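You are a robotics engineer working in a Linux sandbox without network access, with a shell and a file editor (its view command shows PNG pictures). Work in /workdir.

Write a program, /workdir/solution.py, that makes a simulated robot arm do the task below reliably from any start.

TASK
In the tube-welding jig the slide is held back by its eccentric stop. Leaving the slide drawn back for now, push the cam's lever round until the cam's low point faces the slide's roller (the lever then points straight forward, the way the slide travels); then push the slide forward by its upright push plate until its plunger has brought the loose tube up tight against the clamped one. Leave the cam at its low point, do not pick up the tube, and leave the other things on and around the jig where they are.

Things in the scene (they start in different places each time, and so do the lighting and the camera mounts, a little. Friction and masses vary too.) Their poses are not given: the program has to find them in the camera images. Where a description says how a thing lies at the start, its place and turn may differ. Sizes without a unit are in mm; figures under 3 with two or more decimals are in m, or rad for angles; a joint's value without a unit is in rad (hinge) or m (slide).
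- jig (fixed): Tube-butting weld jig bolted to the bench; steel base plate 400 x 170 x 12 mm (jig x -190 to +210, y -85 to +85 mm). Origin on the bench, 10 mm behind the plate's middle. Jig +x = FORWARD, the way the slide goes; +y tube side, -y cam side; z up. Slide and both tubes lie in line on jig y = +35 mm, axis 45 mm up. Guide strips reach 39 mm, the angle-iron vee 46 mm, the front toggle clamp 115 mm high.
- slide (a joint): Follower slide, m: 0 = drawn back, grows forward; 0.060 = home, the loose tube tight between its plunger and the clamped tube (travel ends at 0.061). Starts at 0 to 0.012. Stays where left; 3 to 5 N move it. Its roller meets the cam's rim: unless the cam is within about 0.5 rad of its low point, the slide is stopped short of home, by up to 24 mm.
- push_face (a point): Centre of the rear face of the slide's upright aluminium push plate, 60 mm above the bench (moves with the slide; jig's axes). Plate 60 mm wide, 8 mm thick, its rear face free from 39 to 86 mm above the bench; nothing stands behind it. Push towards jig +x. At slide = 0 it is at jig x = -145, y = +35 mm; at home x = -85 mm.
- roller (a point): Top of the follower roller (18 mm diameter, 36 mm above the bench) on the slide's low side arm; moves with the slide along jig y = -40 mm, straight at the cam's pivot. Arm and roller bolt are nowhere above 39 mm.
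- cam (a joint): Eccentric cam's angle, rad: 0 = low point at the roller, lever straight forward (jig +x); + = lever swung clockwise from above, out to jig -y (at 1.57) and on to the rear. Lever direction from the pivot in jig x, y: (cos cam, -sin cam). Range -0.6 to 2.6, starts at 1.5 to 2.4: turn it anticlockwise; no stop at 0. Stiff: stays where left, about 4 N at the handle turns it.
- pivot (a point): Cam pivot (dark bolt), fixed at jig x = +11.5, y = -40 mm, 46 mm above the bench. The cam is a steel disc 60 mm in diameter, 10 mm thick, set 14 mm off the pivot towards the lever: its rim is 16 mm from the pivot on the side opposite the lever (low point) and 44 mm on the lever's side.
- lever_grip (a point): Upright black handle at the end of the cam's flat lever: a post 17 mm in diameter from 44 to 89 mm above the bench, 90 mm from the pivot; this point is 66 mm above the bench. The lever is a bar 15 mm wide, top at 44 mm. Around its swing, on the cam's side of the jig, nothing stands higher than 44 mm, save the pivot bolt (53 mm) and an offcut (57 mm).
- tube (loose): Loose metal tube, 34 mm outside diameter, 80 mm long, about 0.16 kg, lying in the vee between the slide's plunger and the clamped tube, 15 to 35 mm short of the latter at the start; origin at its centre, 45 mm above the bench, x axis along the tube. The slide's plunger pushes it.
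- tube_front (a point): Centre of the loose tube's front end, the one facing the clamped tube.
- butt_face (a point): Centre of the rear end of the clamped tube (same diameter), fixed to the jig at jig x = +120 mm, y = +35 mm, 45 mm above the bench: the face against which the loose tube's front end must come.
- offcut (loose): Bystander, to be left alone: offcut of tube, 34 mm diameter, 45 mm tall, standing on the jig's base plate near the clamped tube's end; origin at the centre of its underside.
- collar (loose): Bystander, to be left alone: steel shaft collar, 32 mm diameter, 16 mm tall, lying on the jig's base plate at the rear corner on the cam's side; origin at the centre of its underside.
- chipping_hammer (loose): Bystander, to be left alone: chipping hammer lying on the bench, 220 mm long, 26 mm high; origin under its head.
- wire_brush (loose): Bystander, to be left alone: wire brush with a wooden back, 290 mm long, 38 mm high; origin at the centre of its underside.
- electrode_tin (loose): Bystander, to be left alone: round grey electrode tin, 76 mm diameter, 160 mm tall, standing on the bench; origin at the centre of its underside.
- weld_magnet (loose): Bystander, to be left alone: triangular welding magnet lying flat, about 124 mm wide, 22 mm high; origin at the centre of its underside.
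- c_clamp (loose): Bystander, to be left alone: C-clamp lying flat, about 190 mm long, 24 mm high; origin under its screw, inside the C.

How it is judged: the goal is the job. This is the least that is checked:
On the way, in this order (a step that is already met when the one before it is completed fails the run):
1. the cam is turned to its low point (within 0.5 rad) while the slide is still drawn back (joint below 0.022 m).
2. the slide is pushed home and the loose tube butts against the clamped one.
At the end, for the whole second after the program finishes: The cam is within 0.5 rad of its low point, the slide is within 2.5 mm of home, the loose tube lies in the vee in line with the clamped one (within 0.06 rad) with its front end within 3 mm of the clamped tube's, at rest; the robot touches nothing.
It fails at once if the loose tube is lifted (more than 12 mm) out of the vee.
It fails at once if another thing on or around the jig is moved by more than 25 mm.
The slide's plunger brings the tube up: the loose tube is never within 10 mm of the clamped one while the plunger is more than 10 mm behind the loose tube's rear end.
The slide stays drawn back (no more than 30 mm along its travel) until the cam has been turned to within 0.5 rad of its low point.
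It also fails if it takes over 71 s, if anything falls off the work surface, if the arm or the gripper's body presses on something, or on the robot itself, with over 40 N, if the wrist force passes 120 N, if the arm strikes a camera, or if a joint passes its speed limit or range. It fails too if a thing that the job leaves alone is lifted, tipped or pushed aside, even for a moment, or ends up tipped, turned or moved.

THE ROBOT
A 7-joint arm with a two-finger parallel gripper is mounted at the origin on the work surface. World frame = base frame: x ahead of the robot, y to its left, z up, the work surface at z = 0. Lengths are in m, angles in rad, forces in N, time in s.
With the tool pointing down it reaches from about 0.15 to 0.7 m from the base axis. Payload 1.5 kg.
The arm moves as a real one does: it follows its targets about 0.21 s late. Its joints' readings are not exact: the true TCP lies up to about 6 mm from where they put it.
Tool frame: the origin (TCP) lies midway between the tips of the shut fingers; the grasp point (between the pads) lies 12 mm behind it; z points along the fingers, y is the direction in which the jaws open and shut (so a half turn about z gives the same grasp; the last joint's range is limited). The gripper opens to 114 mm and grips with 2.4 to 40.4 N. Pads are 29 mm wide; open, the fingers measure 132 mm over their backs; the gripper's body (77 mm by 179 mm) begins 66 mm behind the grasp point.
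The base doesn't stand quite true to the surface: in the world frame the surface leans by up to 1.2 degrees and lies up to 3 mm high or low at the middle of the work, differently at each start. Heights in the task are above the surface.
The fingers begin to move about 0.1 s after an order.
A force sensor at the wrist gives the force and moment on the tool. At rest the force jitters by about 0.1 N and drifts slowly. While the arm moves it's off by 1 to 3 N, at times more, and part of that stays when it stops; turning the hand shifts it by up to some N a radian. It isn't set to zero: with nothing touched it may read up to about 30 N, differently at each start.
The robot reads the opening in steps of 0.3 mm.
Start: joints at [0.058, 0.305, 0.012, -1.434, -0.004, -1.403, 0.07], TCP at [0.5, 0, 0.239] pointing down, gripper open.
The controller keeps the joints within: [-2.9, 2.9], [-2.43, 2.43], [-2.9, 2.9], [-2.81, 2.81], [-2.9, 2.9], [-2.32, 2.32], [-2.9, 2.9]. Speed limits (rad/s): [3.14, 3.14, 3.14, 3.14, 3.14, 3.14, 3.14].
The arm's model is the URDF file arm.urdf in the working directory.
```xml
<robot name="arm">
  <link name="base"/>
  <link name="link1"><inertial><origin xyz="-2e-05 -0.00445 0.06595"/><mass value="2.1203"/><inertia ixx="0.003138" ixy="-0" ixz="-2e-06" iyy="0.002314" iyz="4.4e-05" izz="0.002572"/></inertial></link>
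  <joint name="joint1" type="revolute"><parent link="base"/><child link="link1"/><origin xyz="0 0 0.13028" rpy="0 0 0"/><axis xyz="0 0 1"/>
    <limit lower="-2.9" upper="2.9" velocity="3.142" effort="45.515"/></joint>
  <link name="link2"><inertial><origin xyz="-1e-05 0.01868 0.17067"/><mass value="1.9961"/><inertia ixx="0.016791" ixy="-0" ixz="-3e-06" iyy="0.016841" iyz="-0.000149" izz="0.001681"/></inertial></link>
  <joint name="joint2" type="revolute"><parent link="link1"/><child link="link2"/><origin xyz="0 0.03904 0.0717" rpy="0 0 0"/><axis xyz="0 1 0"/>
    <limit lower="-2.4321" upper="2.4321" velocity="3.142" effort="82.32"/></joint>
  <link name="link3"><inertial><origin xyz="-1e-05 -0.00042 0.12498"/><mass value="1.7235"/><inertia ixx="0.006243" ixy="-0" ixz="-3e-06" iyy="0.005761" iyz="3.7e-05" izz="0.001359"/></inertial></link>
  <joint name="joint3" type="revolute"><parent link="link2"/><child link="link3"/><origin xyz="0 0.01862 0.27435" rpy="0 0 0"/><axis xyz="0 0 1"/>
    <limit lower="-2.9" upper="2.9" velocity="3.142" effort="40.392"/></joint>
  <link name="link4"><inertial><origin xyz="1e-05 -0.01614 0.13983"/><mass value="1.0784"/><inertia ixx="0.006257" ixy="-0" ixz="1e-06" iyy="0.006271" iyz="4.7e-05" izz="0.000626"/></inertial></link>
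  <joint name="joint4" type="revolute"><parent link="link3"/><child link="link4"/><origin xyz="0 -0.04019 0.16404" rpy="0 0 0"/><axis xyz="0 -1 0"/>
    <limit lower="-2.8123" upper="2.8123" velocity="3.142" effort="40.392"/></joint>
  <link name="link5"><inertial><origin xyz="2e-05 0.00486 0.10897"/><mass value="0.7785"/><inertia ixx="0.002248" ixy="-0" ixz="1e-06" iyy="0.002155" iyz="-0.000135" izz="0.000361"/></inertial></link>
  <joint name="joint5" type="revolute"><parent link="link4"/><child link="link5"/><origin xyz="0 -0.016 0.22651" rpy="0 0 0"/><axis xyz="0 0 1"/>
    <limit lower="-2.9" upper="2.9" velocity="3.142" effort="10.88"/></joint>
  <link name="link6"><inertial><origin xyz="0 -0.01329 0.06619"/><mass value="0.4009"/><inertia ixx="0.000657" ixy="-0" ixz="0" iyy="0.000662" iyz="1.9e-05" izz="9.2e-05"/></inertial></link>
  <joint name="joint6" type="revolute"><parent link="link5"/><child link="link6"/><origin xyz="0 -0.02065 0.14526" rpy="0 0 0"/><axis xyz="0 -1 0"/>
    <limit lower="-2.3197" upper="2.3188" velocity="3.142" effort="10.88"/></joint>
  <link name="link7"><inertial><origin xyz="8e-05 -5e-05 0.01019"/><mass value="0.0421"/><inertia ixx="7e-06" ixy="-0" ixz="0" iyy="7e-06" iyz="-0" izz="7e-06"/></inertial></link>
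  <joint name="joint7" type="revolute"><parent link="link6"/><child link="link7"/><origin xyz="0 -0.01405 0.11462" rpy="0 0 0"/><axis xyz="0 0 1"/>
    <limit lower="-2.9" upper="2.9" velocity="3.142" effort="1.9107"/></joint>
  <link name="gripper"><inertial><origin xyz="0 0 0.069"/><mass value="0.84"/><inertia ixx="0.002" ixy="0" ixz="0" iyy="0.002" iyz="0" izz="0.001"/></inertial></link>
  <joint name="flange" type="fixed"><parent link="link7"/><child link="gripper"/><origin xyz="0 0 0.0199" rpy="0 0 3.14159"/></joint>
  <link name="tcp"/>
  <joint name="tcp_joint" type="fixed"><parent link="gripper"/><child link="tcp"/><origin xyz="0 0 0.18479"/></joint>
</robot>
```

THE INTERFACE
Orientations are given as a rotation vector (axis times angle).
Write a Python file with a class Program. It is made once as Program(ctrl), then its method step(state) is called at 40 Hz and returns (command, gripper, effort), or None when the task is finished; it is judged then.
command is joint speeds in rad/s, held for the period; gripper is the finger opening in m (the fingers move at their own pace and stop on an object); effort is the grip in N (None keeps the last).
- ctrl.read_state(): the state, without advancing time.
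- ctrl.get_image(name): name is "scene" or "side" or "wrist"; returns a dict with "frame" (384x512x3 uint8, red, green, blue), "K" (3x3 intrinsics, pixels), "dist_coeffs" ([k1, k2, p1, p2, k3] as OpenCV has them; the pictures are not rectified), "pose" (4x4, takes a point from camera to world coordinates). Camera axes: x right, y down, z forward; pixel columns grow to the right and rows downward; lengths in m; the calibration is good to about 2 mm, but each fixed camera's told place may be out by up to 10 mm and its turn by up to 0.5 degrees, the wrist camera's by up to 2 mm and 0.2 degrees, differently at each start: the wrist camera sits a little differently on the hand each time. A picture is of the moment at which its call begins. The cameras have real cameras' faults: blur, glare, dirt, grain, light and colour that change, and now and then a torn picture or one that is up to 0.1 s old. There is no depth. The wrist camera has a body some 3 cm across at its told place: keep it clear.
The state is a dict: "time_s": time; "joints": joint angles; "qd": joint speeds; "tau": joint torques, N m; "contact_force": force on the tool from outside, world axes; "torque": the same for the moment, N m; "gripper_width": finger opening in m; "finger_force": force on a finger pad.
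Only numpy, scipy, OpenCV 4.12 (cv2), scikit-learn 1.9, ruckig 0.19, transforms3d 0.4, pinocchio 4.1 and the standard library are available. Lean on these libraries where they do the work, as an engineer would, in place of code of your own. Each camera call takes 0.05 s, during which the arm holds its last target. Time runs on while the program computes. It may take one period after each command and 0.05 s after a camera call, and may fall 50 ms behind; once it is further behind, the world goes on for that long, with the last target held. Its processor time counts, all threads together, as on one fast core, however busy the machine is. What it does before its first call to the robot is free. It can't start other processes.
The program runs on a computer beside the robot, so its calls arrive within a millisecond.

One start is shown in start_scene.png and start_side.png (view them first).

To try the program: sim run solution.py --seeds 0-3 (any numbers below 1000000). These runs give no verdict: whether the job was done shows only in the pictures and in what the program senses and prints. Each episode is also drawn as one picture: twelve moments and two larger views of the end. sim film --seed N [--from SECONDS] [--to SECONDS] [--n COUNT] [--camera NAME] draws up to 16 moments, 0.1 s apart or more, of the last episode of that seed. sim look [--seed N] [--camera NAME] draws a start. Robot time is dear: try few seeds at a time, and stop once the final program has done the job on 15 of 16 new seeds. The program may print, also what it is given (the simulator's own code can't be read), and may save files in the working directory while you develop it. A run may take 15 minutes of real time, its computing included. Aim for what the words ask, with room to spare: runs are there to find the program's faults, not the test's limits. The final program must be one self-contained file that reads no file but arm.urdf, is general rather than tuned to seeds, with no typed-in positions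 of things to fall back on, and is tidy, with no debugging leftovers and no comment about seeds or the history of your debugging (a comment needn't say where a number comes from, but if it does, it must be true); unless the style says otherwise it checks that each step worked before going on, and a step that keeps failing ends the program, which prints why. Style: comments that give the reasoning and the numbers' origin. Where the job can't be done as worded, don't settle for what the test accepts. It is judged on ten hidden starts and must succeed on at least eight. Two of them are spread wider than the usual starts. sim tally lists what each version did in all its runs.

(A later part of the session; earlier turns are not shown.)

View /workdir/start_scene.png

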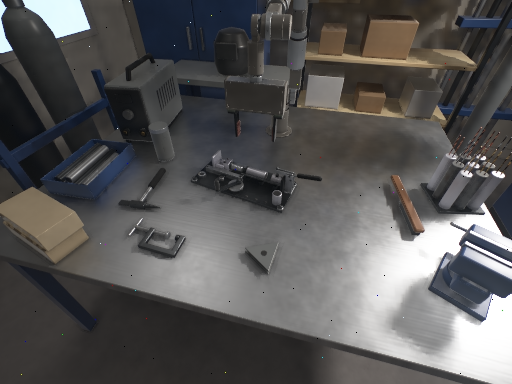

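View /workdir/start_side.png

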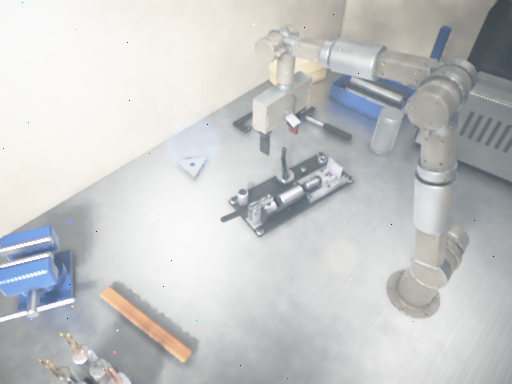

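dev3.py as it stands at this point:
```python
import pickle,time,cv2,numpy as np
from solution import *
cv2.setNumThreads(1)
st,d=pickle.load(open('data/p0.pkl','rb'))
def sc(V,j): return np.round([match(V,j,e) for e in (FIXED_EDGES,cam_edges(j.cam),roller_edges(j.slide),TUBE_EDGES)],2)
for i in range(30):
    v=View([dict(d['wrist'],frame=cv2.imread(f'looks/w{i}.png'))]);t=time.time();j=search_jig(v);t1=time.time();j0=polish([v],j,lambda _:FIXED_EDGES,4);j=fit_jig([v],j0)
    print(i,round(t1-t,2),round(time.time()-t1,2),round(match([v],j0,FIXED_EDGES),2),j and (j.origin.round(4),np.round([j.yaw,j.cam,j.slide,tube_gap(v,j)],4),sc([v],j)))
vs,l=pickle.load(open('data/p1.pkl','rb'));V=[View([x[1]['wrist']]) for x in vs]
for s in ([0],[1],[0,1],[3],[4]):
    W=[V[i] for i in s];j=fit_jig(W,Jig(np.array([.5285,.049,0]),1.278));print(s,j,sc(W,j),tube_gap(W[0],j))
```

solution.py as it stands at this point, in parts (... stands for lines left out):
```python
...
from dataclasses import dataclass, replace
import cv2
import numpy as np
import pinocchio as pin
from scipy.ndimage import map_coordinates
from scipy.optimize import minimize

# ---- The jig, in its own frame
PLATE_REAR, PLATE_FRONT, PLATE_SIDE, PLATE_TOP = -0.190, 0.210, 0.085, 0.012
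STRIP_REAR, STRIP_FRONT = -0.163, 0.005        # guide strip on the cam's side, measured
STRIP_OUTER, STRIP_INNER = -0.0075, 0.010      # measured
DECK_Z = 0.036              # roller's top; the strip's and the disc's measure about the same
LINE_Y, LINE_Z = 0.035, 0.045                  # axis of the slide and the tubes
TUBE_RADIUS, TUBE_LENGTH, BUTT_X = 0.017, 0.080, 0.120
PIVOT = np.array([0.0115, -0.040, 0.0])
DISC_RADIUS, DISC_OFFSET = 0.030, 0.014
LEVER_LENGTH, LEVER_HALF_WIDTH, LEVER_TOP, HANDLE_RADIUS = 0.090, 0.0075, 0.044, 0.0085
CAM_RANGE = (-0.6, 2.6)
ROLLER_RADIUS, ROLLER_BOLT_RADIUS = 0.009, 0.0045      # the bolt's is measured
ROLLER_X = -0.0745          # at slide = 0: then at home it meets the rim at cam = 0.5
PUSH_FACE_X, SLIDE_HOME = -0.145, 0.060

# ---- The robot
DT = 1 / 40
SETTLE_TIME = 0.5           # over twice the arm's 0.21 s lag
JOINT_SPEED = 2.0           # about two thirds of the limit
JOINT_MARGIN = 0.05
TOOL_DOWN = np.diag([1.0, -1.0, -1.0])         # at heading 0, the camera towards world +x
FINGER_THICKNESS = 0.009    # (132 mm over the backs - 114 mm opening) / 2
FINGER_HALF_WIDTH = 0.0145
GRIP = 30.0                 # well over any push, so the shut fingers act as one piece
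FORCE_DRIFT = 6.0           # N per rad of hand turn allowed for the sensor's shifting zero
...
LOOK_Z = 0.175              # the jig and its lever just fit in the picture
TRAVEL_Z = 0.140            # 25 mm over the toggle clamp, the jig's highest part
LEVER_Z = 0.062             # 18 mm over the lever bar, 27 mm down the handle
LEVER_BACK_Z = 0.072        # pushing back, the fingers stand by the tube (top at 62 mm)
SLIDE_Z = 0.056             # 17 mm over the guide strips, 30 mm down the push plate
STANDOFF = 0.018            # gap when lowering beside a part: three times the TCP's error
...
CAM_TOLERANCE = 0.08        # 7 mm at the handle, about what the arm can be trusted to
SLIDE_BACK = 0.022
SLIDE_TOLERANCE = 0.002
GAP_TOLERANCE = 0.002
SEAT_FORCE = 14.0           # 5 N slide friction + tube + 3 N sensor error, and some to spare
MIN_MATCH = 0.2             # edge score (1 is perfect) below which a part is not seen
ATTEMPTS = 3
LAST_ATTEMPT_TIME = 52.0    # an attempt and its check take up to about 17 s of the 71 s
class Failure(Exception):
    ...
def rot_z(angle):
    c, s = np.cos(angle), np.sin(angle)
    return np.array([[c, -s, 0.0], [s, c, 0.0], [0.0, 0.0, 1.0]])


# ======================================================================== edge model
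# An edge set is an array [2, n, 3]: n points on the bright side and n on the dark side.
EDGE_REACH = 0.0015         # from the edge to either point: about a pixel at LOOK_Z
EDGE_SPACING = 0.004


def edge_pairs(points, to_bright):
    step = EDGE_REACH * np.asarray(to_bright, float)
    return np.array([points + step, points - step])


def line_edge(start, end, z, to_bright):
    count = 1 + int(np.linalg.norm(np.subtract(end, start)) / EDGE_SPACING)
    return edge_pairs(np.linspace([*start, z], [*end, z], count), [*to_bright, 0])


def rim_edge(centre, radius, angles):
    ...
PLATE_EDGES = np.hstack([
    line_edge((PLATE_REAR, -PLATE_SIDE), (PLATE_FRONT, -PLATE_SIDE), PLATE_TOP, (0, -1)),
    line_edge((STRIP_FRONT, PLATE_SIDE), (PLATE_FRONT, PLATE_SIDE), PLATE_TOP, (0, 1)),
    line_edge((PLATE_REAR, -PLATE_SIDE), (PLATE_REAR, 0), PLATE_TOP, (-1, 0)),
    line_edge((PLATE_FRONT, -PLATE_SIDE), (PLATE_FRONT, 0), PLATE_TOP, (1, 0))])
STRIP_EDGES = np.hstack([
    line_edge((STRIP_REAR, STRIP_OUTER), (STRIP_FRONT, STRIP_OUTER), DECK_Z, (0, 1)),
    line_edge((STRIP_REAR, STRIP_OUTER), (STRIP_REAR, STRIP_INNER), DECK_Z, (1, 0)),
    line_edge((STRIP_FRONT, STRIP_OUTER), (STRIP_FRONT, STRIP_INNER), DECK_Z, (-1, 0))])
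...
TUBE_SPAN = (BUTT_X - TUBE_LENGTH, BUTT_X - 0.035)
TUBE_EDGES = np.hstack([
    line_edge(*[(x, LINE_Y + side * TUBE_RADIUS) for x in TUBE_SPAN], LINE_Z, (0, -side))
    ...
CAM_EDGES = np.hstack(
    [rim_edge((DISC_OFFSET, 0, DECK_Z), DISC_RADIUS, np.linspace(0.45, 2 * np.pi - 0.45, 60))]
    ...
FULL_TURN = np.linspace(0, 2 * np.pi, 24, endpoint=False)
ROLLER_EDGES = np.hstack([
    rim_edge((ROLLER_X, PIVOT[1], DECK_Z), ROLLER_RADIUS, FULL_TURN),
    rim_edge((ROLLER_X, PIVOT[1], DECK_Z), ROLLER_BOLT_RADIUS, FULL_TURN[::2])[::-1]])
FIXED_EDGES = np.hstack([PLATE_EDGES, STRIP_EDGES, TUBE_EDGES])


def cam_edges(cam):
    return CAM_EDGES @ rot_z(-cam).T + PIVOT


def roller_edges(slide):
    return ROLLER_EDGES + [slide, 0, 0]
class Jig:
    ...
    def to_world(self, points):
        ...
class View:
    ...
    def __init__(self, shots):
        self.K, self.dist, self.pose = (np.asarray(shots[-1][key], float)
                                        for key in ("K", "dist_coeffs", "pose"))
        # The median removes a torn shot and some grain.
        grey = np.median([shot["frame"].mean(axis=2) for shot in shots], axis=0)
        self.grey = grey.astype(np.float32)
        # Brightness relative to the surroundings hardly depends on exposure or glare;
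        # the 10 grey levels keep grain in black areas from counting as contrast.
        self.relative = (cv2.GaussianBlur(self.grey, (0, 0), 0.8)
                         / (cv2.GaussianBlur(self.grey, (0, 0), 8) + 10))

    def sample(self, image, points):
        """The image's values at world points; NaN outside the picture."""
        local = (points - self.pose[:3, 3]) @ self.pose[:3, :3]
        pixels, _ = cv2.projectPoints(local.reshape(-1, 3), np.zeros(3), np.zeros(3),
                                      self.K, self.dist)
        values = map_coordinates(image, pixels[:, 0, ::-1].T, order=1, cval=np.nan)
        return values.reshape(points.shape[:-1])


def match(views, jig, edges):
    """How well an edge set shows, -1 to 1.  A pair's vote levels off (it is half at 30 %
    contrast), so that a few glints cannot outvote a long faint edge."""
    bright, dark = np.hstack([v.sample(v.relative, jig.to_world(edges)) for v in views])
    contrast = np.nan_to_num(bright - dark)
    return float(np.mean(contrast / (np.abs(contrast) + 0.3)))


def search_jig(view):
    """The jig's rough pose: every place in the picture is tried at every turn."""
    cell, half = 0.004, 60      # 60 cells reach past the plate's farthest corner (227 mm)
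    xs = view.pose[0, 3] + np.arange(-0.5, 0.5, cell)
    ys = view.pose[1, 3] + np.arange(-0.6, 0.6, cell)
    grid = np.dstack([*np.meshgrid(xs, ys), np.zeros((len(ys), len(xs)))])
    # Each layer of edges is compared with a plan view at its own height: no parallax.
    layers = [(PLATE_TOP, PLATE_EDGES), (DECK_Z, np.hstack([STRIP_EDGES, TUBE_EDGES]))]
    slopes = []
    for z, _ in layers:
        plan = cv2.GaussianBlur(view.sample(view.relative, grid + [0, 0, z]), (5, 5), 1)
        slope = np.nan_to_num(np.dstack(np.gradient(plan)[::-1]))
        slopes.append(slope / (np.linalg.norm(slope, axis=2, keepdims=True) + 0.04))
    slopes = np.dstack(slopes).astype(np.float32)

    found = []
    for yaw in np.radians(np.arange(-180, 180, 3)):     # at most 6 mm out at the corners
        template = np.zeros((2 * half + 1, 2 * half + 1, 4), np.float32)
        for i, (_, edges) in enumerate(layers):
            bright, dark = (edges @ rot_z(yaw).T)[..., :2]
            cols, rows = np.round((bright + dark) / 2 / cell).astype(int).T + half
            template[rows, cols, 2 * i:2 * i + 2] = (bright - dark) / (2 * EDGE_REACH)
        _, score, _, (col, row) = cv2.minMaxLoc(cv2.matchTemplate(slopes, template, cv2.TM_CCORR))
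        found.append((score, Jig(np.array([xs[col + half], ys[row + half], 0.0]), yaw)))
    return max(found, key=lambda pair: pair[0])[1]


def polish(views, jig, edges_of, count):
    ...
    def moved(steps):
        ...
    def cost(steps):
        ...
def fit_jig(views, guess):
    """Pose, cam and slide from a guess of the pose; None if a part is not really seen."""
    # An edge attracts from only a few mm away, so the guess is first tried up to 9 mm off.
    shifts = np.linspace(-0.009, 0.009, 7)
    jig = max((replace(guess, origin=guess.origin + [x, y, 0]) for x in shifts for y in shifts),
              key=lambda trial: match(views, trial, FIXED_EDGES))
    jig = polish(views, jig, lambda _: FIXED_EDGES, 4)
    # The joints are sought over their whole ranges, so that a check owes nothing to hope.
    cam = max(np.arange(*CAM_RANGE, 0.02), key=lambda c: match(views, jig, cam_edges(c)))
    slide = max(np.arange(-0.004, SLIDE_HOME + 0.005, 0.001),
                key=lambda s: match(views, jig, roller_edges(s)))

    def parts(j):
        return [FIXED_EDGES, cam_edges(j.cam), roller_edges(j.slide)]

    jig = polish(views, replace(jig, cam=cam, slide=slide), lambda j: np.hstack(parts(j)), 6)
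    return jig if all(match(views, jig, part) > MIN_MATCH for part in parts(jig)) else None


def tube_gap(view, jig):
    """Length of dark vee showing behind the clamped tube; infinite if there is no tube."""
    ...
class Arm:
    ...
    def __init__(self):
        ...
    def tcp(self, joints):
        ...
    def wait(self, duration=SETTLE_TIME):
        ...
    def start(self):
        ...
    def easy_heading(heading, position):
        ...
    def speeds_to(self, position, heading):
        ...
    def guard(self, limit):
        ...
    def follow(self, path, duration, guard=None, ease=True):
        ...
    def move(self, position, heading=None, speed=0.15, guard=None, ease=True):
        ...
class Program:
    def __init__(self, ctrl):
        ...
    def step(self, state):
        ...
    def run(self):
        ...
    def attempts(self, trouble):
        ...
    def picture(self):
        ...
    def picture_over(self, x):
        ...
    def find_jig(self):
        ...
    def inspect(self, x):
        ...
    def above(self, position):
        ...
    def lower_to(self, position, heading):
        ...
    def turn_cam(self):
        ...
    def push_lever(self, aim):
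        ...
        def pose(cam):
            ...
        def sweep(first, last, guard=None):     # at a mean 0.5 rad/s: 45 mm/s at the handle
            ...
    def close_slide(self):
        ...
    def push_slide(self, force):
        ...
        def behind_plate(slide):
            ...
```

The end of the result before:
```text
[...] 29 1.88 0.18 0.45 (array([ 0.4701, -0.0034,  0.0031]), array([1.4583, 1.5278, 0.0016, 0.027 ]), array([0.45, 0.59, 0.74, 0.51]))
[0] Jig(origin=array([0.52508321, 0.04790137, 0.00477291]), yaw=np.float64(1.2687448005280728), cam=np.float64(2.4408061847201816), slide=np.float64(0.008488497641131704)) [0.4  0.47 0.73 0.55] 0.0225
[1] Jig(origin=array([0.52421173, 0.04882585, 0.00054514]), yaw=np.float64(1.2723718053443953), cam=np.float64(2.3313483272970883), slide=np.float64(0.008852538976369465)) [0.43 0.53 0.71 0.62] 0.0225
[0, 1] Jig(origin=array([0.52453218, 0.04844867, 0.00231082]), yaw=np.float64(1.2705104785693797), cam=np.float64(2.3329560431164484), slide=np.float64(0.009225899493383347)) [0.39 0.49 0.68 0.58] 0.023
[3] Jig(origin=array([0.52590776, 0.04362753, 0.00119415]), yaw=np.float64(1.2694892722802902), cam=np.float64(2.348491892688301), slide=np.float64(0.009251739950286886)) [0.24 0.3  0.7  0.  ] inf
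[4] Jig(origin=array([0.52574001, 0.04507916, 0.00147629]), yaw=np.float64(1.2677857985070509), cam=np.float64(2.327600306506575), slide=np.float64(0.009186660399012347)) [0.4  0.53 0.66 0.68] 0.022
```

```bash
cd /workdir; cat > dev4.py <<'E'
import pickle,time,cv2,numpy as np
import solution
from solution import *
solution.MIN_MATCH=-1
def overlay(v,j,S=2000):
    X,Y=np.meshgrid(np.arange(-.21,.23,1/S),np.arange(.10,-.15,-1/S))
    o=cv2.cvtColor(np.nan_to_num(v.sample(v.grey,j.to_world(np.dstack([X,Y,X*0+.036])))).astype('u1'),8)
    E=np.hstack([FIXED_EDGES,cam_edges(j.cam),roller_edges(j.slide)]).mean(0);c=(v.pose[:3,3]-j.origin)@rot_z(j.yaw)
    E=c+(E-c)*((.036-c[2])/(E[:,2:]-c[2]))
    for e in E: cv2.circle(o,(round((e[0]+.21)*S),round((.1-e[1])*S)),1,(0,0,255),-1)
    return o
if __name__=='__main__':
  st,d=pickle.load(open('data/p0.pkl','rb'));out=[]
  for i in (0,7,22,27,9,28):
    v=View([dict(d['wrist'],frame=cv2.imread(f'looks/w{i}.png'))]);j=search_jig(v);print(j);j0=polish([v],j,lambda _:FIXED_EDGES,4);j=fit_jig([v],j0);print(j0,'\n',j);out.append(overlay(v,j))
  cv2.imwrite('m1.png',np.vstack([np.hstack(out[2*i:2*i+2]) for i in range(3)]))
E
python dev4.py
```

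View /workdir/m1.png

```text
Jig(origin=array([0.52907951, 0.05050929, 0.        ]), yaw=np.float64(1.2566370614359172), cam=0.0, slide=0.0)
Jig(origin=array([0.52707134, 0.0446077 , 0.01180895]), yaw=np.float64(1.271201371774168), cam=np.float64(0.0), slide=np.float64(0.0)) 
 Jig(origin=array([0.52602646, 0.04795058, 0.00469105]), yaw=np.float64(1.2740402969080804), cam=np.float64(2.4379912645879163), slide=np.float64(0.008375728185968934))
Jig(origin=array([0.58507951, 0.11850929, 0.        ]), yaw=np.float64(1.413716694115407), cam=0.0, slide=0.0)
Jig(origin=array([0.58491961, 0.11656995, 0.01092274]), yaw=np.float64(1.4241626025071927), cam=np.float64(0.0), slide=np.float64(0.0)) 
 Jig(origin=array([0.58466992, 0.11742383, 0.01070628]), yaw=np.float64(1.4231242031694682), cam=np.float64(1.7896520097604505), slide=np.float64(0.011121918035310548))
Jig(origin=array([ 0.47307951, -0.01349071,  0.        ]), yaw=np.float64(1.7802358370342162), cam=0.0, slide=0.0)
Jig(origin=array([ 0.47387549, -0.01176652,  0.00156863]), yaw=np.float64(1.754455028464096), cam=np.float64(0.0), slide=np.float64(0.0)) 
 Jig(origin=array([ 0.47366966, -0.00981321,  0.00399783]), yaw=np.float64(1.748142443918613), cam=np.float64(2.599259012427204), slide=np.float64(0.004304734944613665))
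Jig(origin=array([ 0.48107951, -0.12549071,  0.        ]), yaw=np.float64(1.5184364492350666), cam=0.0, slide=0.0)
Jig(origin=array([ 0.4811827 , -0.12292527,  0.00441671]), yaw=np.float64(1.5045078560136198), cam=np.float64(0.0), slide=np.float64(0.0)) 
 Jig(origin=array([ 0.47959242, -0.12824129,  0.0039638 ]), yaw=np.float64(1.5008102982668583), cam=np.float64(1.7740123843685214), slide=np.float64(0.01818933438223423))
Jig(origin=array([ 0.49307951, -0.01749071,  0.        ]), yaw=np.float64(1.8325957145940461), cam=0.0, slide=0.0)
Jig(origin=array([ 0.49367746, -0.02000552, -0.00051986]), yaw=np.float64(1.8470131724496823), cam=np.float64(0.0), slide=np.float64(0.0)) 
 Jig(origin=array([ 0.49366196, -0.01997014, -0.00069266]), yaw=np.float64(1.8466760114869347), cam=np.float64(2.349695378544097), slide=np.float64(0.008456441373691123))
Jig(origin=array([0.58107951, 0.04250929, 0.        ]), yaw=np.float64(1.3089969389957472), cam=0.0, slide=0.0)
Jig(origin=array([0.58088225, 0.0436959 , 0.00379904]), yaw=np.float64(1.2824270318208708), cam=np.float64(0.0), slide=np.float64(0.0)) 
 Jig(origin=array([0.58049994, 0.04334683, 0.00365218]), yaw=np.float64(1.2814996216637624), cam=np.float64(1.8176006040657224), slide=np.float64(0.0001160720011509599))
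```

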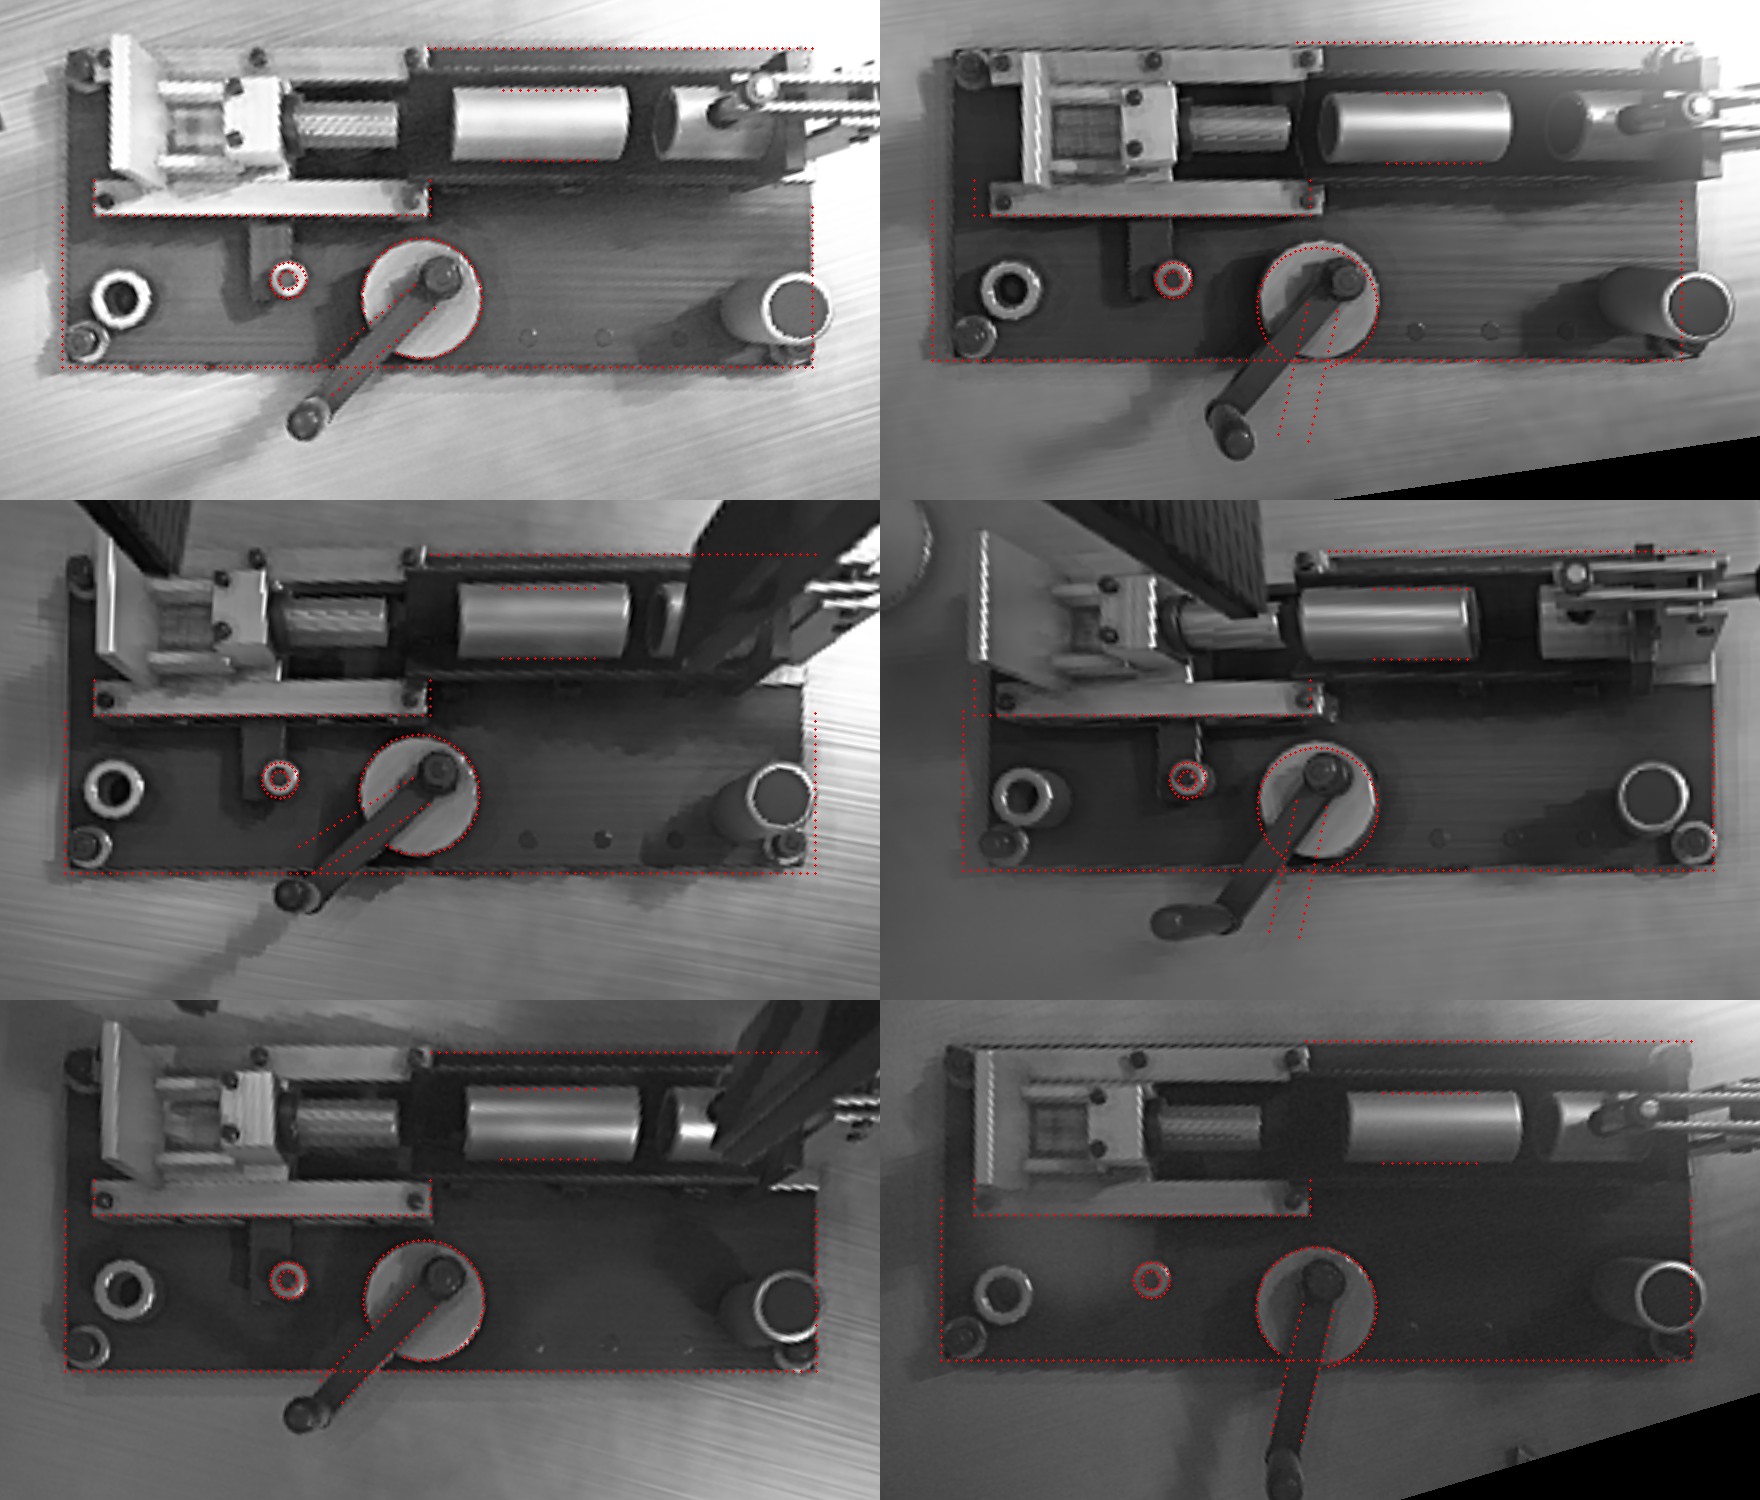

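```bash
cd /workdir; cat > ed1.py <<'E'
s=open('solution.py').read()
def rep(a,b):
    global s
    assert s.count(a)==1,a
    s=s.replace(a,b)
def between(a,b,new):
    global s
    i=s.index(a);j=s.index(b,i);s=s[:i]+new+s[j:]
rep('''DECK_Z = 0.036 ''','''STRIP_BOLTS = [(-0.157, 0.0), (-0.003, 0.0), (-0.080, 0.070), (-0.003, 0.070)]     # measured
STRIP_BOLT_RADIUS, STRIP_BOLT_TOP = 0.0043, 0.039      # the radius is measured
DECK_Z = 0.036 ''')
rep('''LEVER_LENGTH, LEVER_HALF_WIDTH, LEVER_TOP, HANDLE_RADIUS = 0.090, 0.0075, 0.044, 0.0085
''','''LEVER_LENGTH, LEVER_HALF_WIDTH, LEVER_TOP = 0.090, 0.0075, 0.044
HUB_RADIUS = 0.011          # the lever's dark hub, measured
HANDLE_RADIUS, HANDLE_TOP = 0.0085, 0.089
''')
between('def line_edge','def cam_edges','''def line_edge(start, end, z, to_bright, spacing=EDGE_SPACING):
    count = 1 + int(np.linalg.norm(np.subtract(end, start)) / spacing)
    return edge_pairs(np.linspace([*start, z], [*end, z], count), [*to_bright, 0])


def bright_circle(centre, radius, skip=0.0):
    """Rim of a level circle, less the arc within `skip` rad of +x."""
    count = int(2 * (np.pi - skip) * radius / EDGE_SPACING)
    angles = skip + 2 * (np.pi - skip) * (np.arange(count) + 0.5) / count
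    outward = np.column_stack([np.cos(angles), np.sin(angles), np.zeros(count)])
    return edge_pairs(centre + radius * outward, -outward)


def dark_circle(centre, radius, skip=0.0):
    return bright_circle(centre, radius, skip)[::-1]


# The plate is darker than the bench.  Stretches hidden by taller parts are left out, and
# the rest gets few votes, because the plate's shadow makes a rival edge a few mm away.
PLATE_EDGES = np.hstack([line_edge(start, end, PLATE_TOP, out, 0.008) for start, end, out in [
    ((PLATE_REAR, -PLATE_SIDE), (PLATE_FRONT, -PLATE_SIDE), (0, -1)),
    ((STRIP_FRONT, PLATE_SIDE), (PLATE_FRONT, PLATE_SIDE), (0, 1)),
    ((PLATE_REAR, -PLATE_SIDE), (PLATE_REAR, 0), (-1, 0)),
    ((PLATE_FRONT, -PLATE_SIDE), (PLATE_FRONT, 0), (1, 0))]])
STRIP_EDGES = np.hstack([
    line_edge((STRIP_REAR, STRIP_OUTER), (STRIP_FRONT, STRIP_OUTER), DECK_Z, (0, 1)),
    line_edge((STRIP_REAR, STRIP_OUTER), (STRIP_REAR, STRIP_INNER), DECK_Z, (1, 0)),
    line_edge((STRIP_FRONT, STRIP_OUTER), (STRIP_FRONT, STRIP_INNER), DECK_Z, (-1, 0))])
BOLT_EDGES = np.hstack([dark_circle((x, y, STRIP_BOLT_TOP), STRIP_BOLT_RADIUS)
                        for x, y in STRIP_BOLTS])
# The stretch of the dark vee that the loose tube covers both when butted and 35 mm short.
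TUBE_SPAN = (BUTT_X - TUBE_LENGTH, BUTT_X - 0.035)
TUBE_EDGES = np.hstack([
    line_edge(*[(x, LINE_Y + side * TUBE_RADIUS) for x in TUBE_SPAN], LINE_Z, (0, -side))
    for side in (-1, 1)])
FIXED_EDGES = np.hstack([PLATE_EDGES, STRIP_EDGES, BOLT_EDGES, TUBE_EDGES])
# About the pivot, at cam = 0: disc and hub (less the arcs that the lever covers), the
# handle just below its domed top, and the lever's sides from hub to handle.
CAM_EDGES = np.hstack(
    [bright_circle((DISC_OFFSET, 0, DECK_Z), DISC_RADIUS, skip=0.45),
     dark_circle((0, 0, LEVER_TOP), HUB_RADIUS, skip=0.9),
     dark_circle((LEVER_LENGTH, 0, HANDLE_TOP - HANDLE_RADIUS), HANDLE_RADIUS)]
    + [line_edge(*[(x, side * LEVER_HALF_WIDTH) for x in (HUB_RADIUS, LEVER_LENGTH - HANDLE_RADIUS)],
                 LEVER_TOP, (0, side)) for side in (-1, 1)])
# At slide = 0.
ROLLER_EDGES = np.hstack([bright_circle((ROLLER_X, PIVOT[1], DECK_Z), ROLLER_RADIUS),
                          dark_circle((ROLLER_X, PIVOT[1], DECK_Z), ROLLER_BOLT_RADIUS)])


''')
rep('EDGE_SPACING = 0.004','EDGE_SPACING = 0.003')
between('        self.grey = grey.astype','    def sample','''        self.grey = cv2.GaussianBlur(grey.astype(np.float32), (0, 0), 0.6)
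        # The range of greys round each pixel.  Contrast taken as a share of it does not
        # depend on exposure or glare.  The floor keeps texture and grain from counting.
        spread = cv2.morphologyEx(self.grey, cv2.MORPH_GRADIENT, np.ones((7, 7), np.uint8))
        self.spread = cv2.GaussianBlur(spread + 0.1 * self.grey + 4, (0, 0), 1)

''')
between('def match','def search_jig','''def match(views, jig, edges):
    """How well an edge set shows, -1 to 1.  Each pair has at most one vote, so that a few
    glints cannot outvote a long faint edge."""
    points, votes = jig.to_world(edges), []
    for view in views:
        bright, dark = view.sample(view.grey, points)
        votes.append((bright - dark) / view.sample(view.spread, points.mean(axis=0)))
    return float(np.nan_to_num(votes).mean())


''')
rep('''        plan = cv2.GaussianBlur(view.sample(view.relative, grid + [0, 0, z]), (5, 5), 1)
        slope = np.nan_to_num(np.dstack(np.gradient(plan)[::-1]))
''','''        plan = cv2.GaussianBlur(view.sample(view.grey, grid + [0, 0, z]), (5, 5), 1)
        # Only the direction counts, once brightness changes by over 4 % from cell to cell.
        slope = np.nan_to_num(np.dstack(np.gradient(np.log(plan + 10))[::-1]))
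''')
between('    # An edge attracts','    slide = max(','''    # An edge attracts from only a few mm away, so the guess is first tried up to 10 mm off.
    shifts = np.linspace(-0.010, 0.010, 11)
    jig = max((replace(guess, origin=guess.to_world([x, y, 0])) for x in shifts for y in shifts),
              key=lambda trial: match(views, trial, FIXED_EDGES))
    jig = polish(views, jig, lambda _: FIXED_EDGES, 4)
    # Few fixed edges run across the jig, so its place lengthwise is sought again with the
    # cam.  Both joints are sought over their whole ranges: a check must not assume success.
    jig = max((replace(jig, origin=jig.to_world([x, 0, 0]), cam=cam)
               for x in shifts for cam in np.arange(*CAM_RANGE, 0.03)),
              key=lambda trial: match(views, trial, np.hstack([FIXED_EDGES, cam_edges(trial.cam)])))
''')
rep('replace(jig, cam=cam, slide=slide)','replace(jig, slide=slide)')
open('solution.py','w').write(s)
E
python ed1.py; python dev3.py | sed 's/array//g;s/np.float64//g'; python dev4.py >/dev/null
```

View /workdir/m1.png

```text
0 1.81 1.09 0.42 (([0.5251, 0.047 , 0.0039]), ([1.2759, 2.3398, 0.0093, 0.0225]), ([0.42, 0.42, 0.54, 0.53]))
1 1.86 1.01 0.36 (([0.5387, 0.0244, 0.0019]), ([1.9824, 1.9008, 0.0032, 0.0195]), ([0.35, 0.51, 0.45, 0.42]))
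2 1.88 1.0 0.45 (([ 0.5722, -0.0802, -0.0062]), ([1.326 , 2.1622, 0.007 , 0.03  ]), ([0.45, 0.47, 0.51, 0.63]))
3 1.72 0.99 0.45 (([ 0.5021,  0.0106, -0.0019]), ([1.6956e+00, 1.9075e+00, 7.0000e-04, 2.5000e-02]), ([0.45, 0.49, 0.5 , 0.48]))
4 2.01 0.95 0.47 (([ 0.5413, -0.078 ,  0.0018]), ([1.3265, 1.8438, 0.0063, 0.018 ]), ([0.46, 0.5 , 0.48, 0.63]))
5 1.71 0.86 0.4 (([ 0.4998, -0.0657, -0.0042]), ([1.4758e+00, 1.8858e+00, 6.0000e-04, 2.6500e-02]), ([0.4 , 0.43, 0.49, 0.43]))
6 1.88 0.8 0.41 (([0.4838, 0.0323, 0.0037]), ([1.5439, 2.0792, 0.0115, 0.021 ]), ([0.41, 0.47, 0.53, 0.35]))
7 1.74 0.87 0.46 (([0.5855, 0.125 , 0.0079]), ([1.4278, 2.3053, 0.0035, 0.034 ]), ([0.45, 0.46, 0.55, 0.52]))
8 1.76 0.82 0.5 (([0.5036, 0.0846, 0.002 ]), ([1.8497, 1.8562, 0.0107, 0.0255]), ([0.5 , 0.55, 0.57, 0.58]))
9 1.78 0.81 0.4 (([ 0.4936, -0.0199, -0.0009]), ([1.8462, 2.3323, 0.0083, 0.018 ]), ([0.4 , 0.46, 0.54, 0.33]))
10 1.71 0.83 0.46 (([ 0.5619, -0.0697, -0.0012]), ([1.3732, 1.628 , 0.006 , 0.02  ]), ([0.46, 0.49, 0.48, 0.69]))
11 1.97 0.92 0.52 (([ 0.6169,  0.0436, -0.0031]), ([1.2815e+00, 2.3414e+00, 1.9000e-03, 3.2500e-02]), ([0.52, 0.49, 0.57, 0.69]))
12 1.98 1.09 0.49 (([ 5.779e-01,  8.750e-02, -3.000e-04]), ([1.3985, 1.7115, 0.0043, 0.021 ]), ([0.49, 0.53, 0.57, 0.58]))
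13 1.74 0.82 0.43 (([0.478 , 0.0824, 0.0022]), ([1.4549e+00, 2.3625e+00, 1.0000e-03, 2.2500e-02]), ([0.43, 0.42, 0.6 , 0.36]))
14 1.74 0.94 0.36 (([ 0.4984, -0.1302, -0.0045]), ([1.9025, 2.0246, 0.0063, 0.0195]), ([0.36, 0.37, 0.42, 0.23]))
15 1.9 1.09 0.47 (([ 0.5172, -0.0596, -0.0066]), ([1.2944, 1.6536, 0.0063, 0.0205]), ([0.47, 0.49, 0.56, 0.59]))
16 1.77 0.85 0.49 (([5.494e-01, 4.800e-02, 3.000e-04]), ([1.5245, 1.5206, 0.0073, 0.0175]), ([0.49, 0.58, 0.55, 0.53]))
17 1.77 0.85 0.41 (([ 0.5265, -0.0368, -0.0016]), ([1.5365, 1.8653, 0.0024, 0.0255]), ([0.39, 0.5 , 0.51, 0.45]))
18 1.77 0.82 0.48 (([0.5831, 0.0823, 0.0027]), ([1.3185, 2.0226, 0.0117, 0.0215]), ([0.48, 0.45, 0.54, 0.61]))
19 2.54 1.07 0.47 (([ 0.5905,  0.0583, -0.0008]), ([1.3002, 2.1598, 0.0036, 0.019 ]), ([0.47, 0.48, 0.54, 0.59]))
20 1.75 1.02 0.48 (([0.5137, 0.0258, 0.0023]), ([1.6533, 1.5644, 0.005 , 0.0325]), ([0.48, 0.55, 0.55, 0.53]))
21 1.7 1.22 0.52 (([ 0.5835, -0.0073,  0.0014]), ([1.3302, 2.3813, 0.0074, 0.0255]), ([0.52, 0.44, 0.55, 0.69]))
22 1.81 1.02 0.37 (([ 0.4714, -0.0127, -0.0024]), ([1.7536, 2.3952, 0.005 , 0.018 ]), ([0.37, 0.37, 0.56, 0.36]))
23 1.84 1.01 0.44 (([ 0.526 , -0.0694,  0.0054]), ([1.3449, 2.2783, 0.0071, 0.03  ]), ([0.43, 0.44, 0.54, 0.54]))
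24 1.67 0.91 0.47 (([ 0.5337, -0.0904, -0.0064]), ([1.6381, 2.0285, 0.006 , 0.018 ]), ([0.47, 0.5 , 0.49, 0.45]))
25 1.72 0.88 0.46 (([ 0.5384, -0.181 , -0.001 ]), ([ 1.5405e+00,  1.7103e+00, -1.1000e-03,  1.4500e-02]), ([0.46, 0.36, 0.48, 0.54]))
26 1.71 0.89 0.36 (([ 0.4891,  0.0143, -0.0005]), ([1.7942, 2.0017, 0.01  , 0.0235]), ([0.36, 0.47, 0.46, 0.38]))
27 1.99 0.8 0.34 None
28 1.91 0.98 0.36 (([0.5801, 0.0429, 0.0022]), ([1.2839e+00, 1.8059e+00, 2.0000e-04, 1.6500e-02]), ([0.36, 0.52, 0.45, 0.5 ]))
29 1.85 1.01 0.39 (([ 0.4698, -0.0033,  0.0028]), ([1.4592e+00, 1.5225e+00, 1.5000e-03, 2.7000e-02]), ([0.38, 0.45, 0.56, 0.38]))
[0] Jig(origin=([0.5244854 , 0.04690134, 0.00386999]), yaw=(1.273486286307705), cam=(2.341192254864253), slide=(0.009503365964702816)) [0.45 0.48 0.62 0.58] 0.0225
[1] Jig(origin=([0.52434494, 0.04862027, 0.00095576]), yaw=(1.2740718216440234), cam=(2.3326936084782974), slide=(0.0090916571310247)) [0.5  0.45 0.59 0.63] 0.0225
[0, 1] Jig(origin=([0.52417135, 0.04769134, 0.0007752 ]), yaw=(1.2745256418177975), cam=(2.328514647655981), slide=(0.00931628136493037)) [0.44 0.45 0.57 0.56] 0.023
[3] Jig(origin=([0.52573671, 0.04354661, 0.001135  ]), yaw=(1.2713693028418742), cam=(2.3457146645717675), slide=(0.009383525374602871)) [0.34 0.25 0.61 0.  ] inf
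[4] Jig(origin=([0.52568161, 0.044825  , 0.00126639]), yaw=(1.2698107601271773), cam=(2.325775701705359), slide=(0.009430722277225844)) [0.48 0.5  0.6  0.78] 0.022
```

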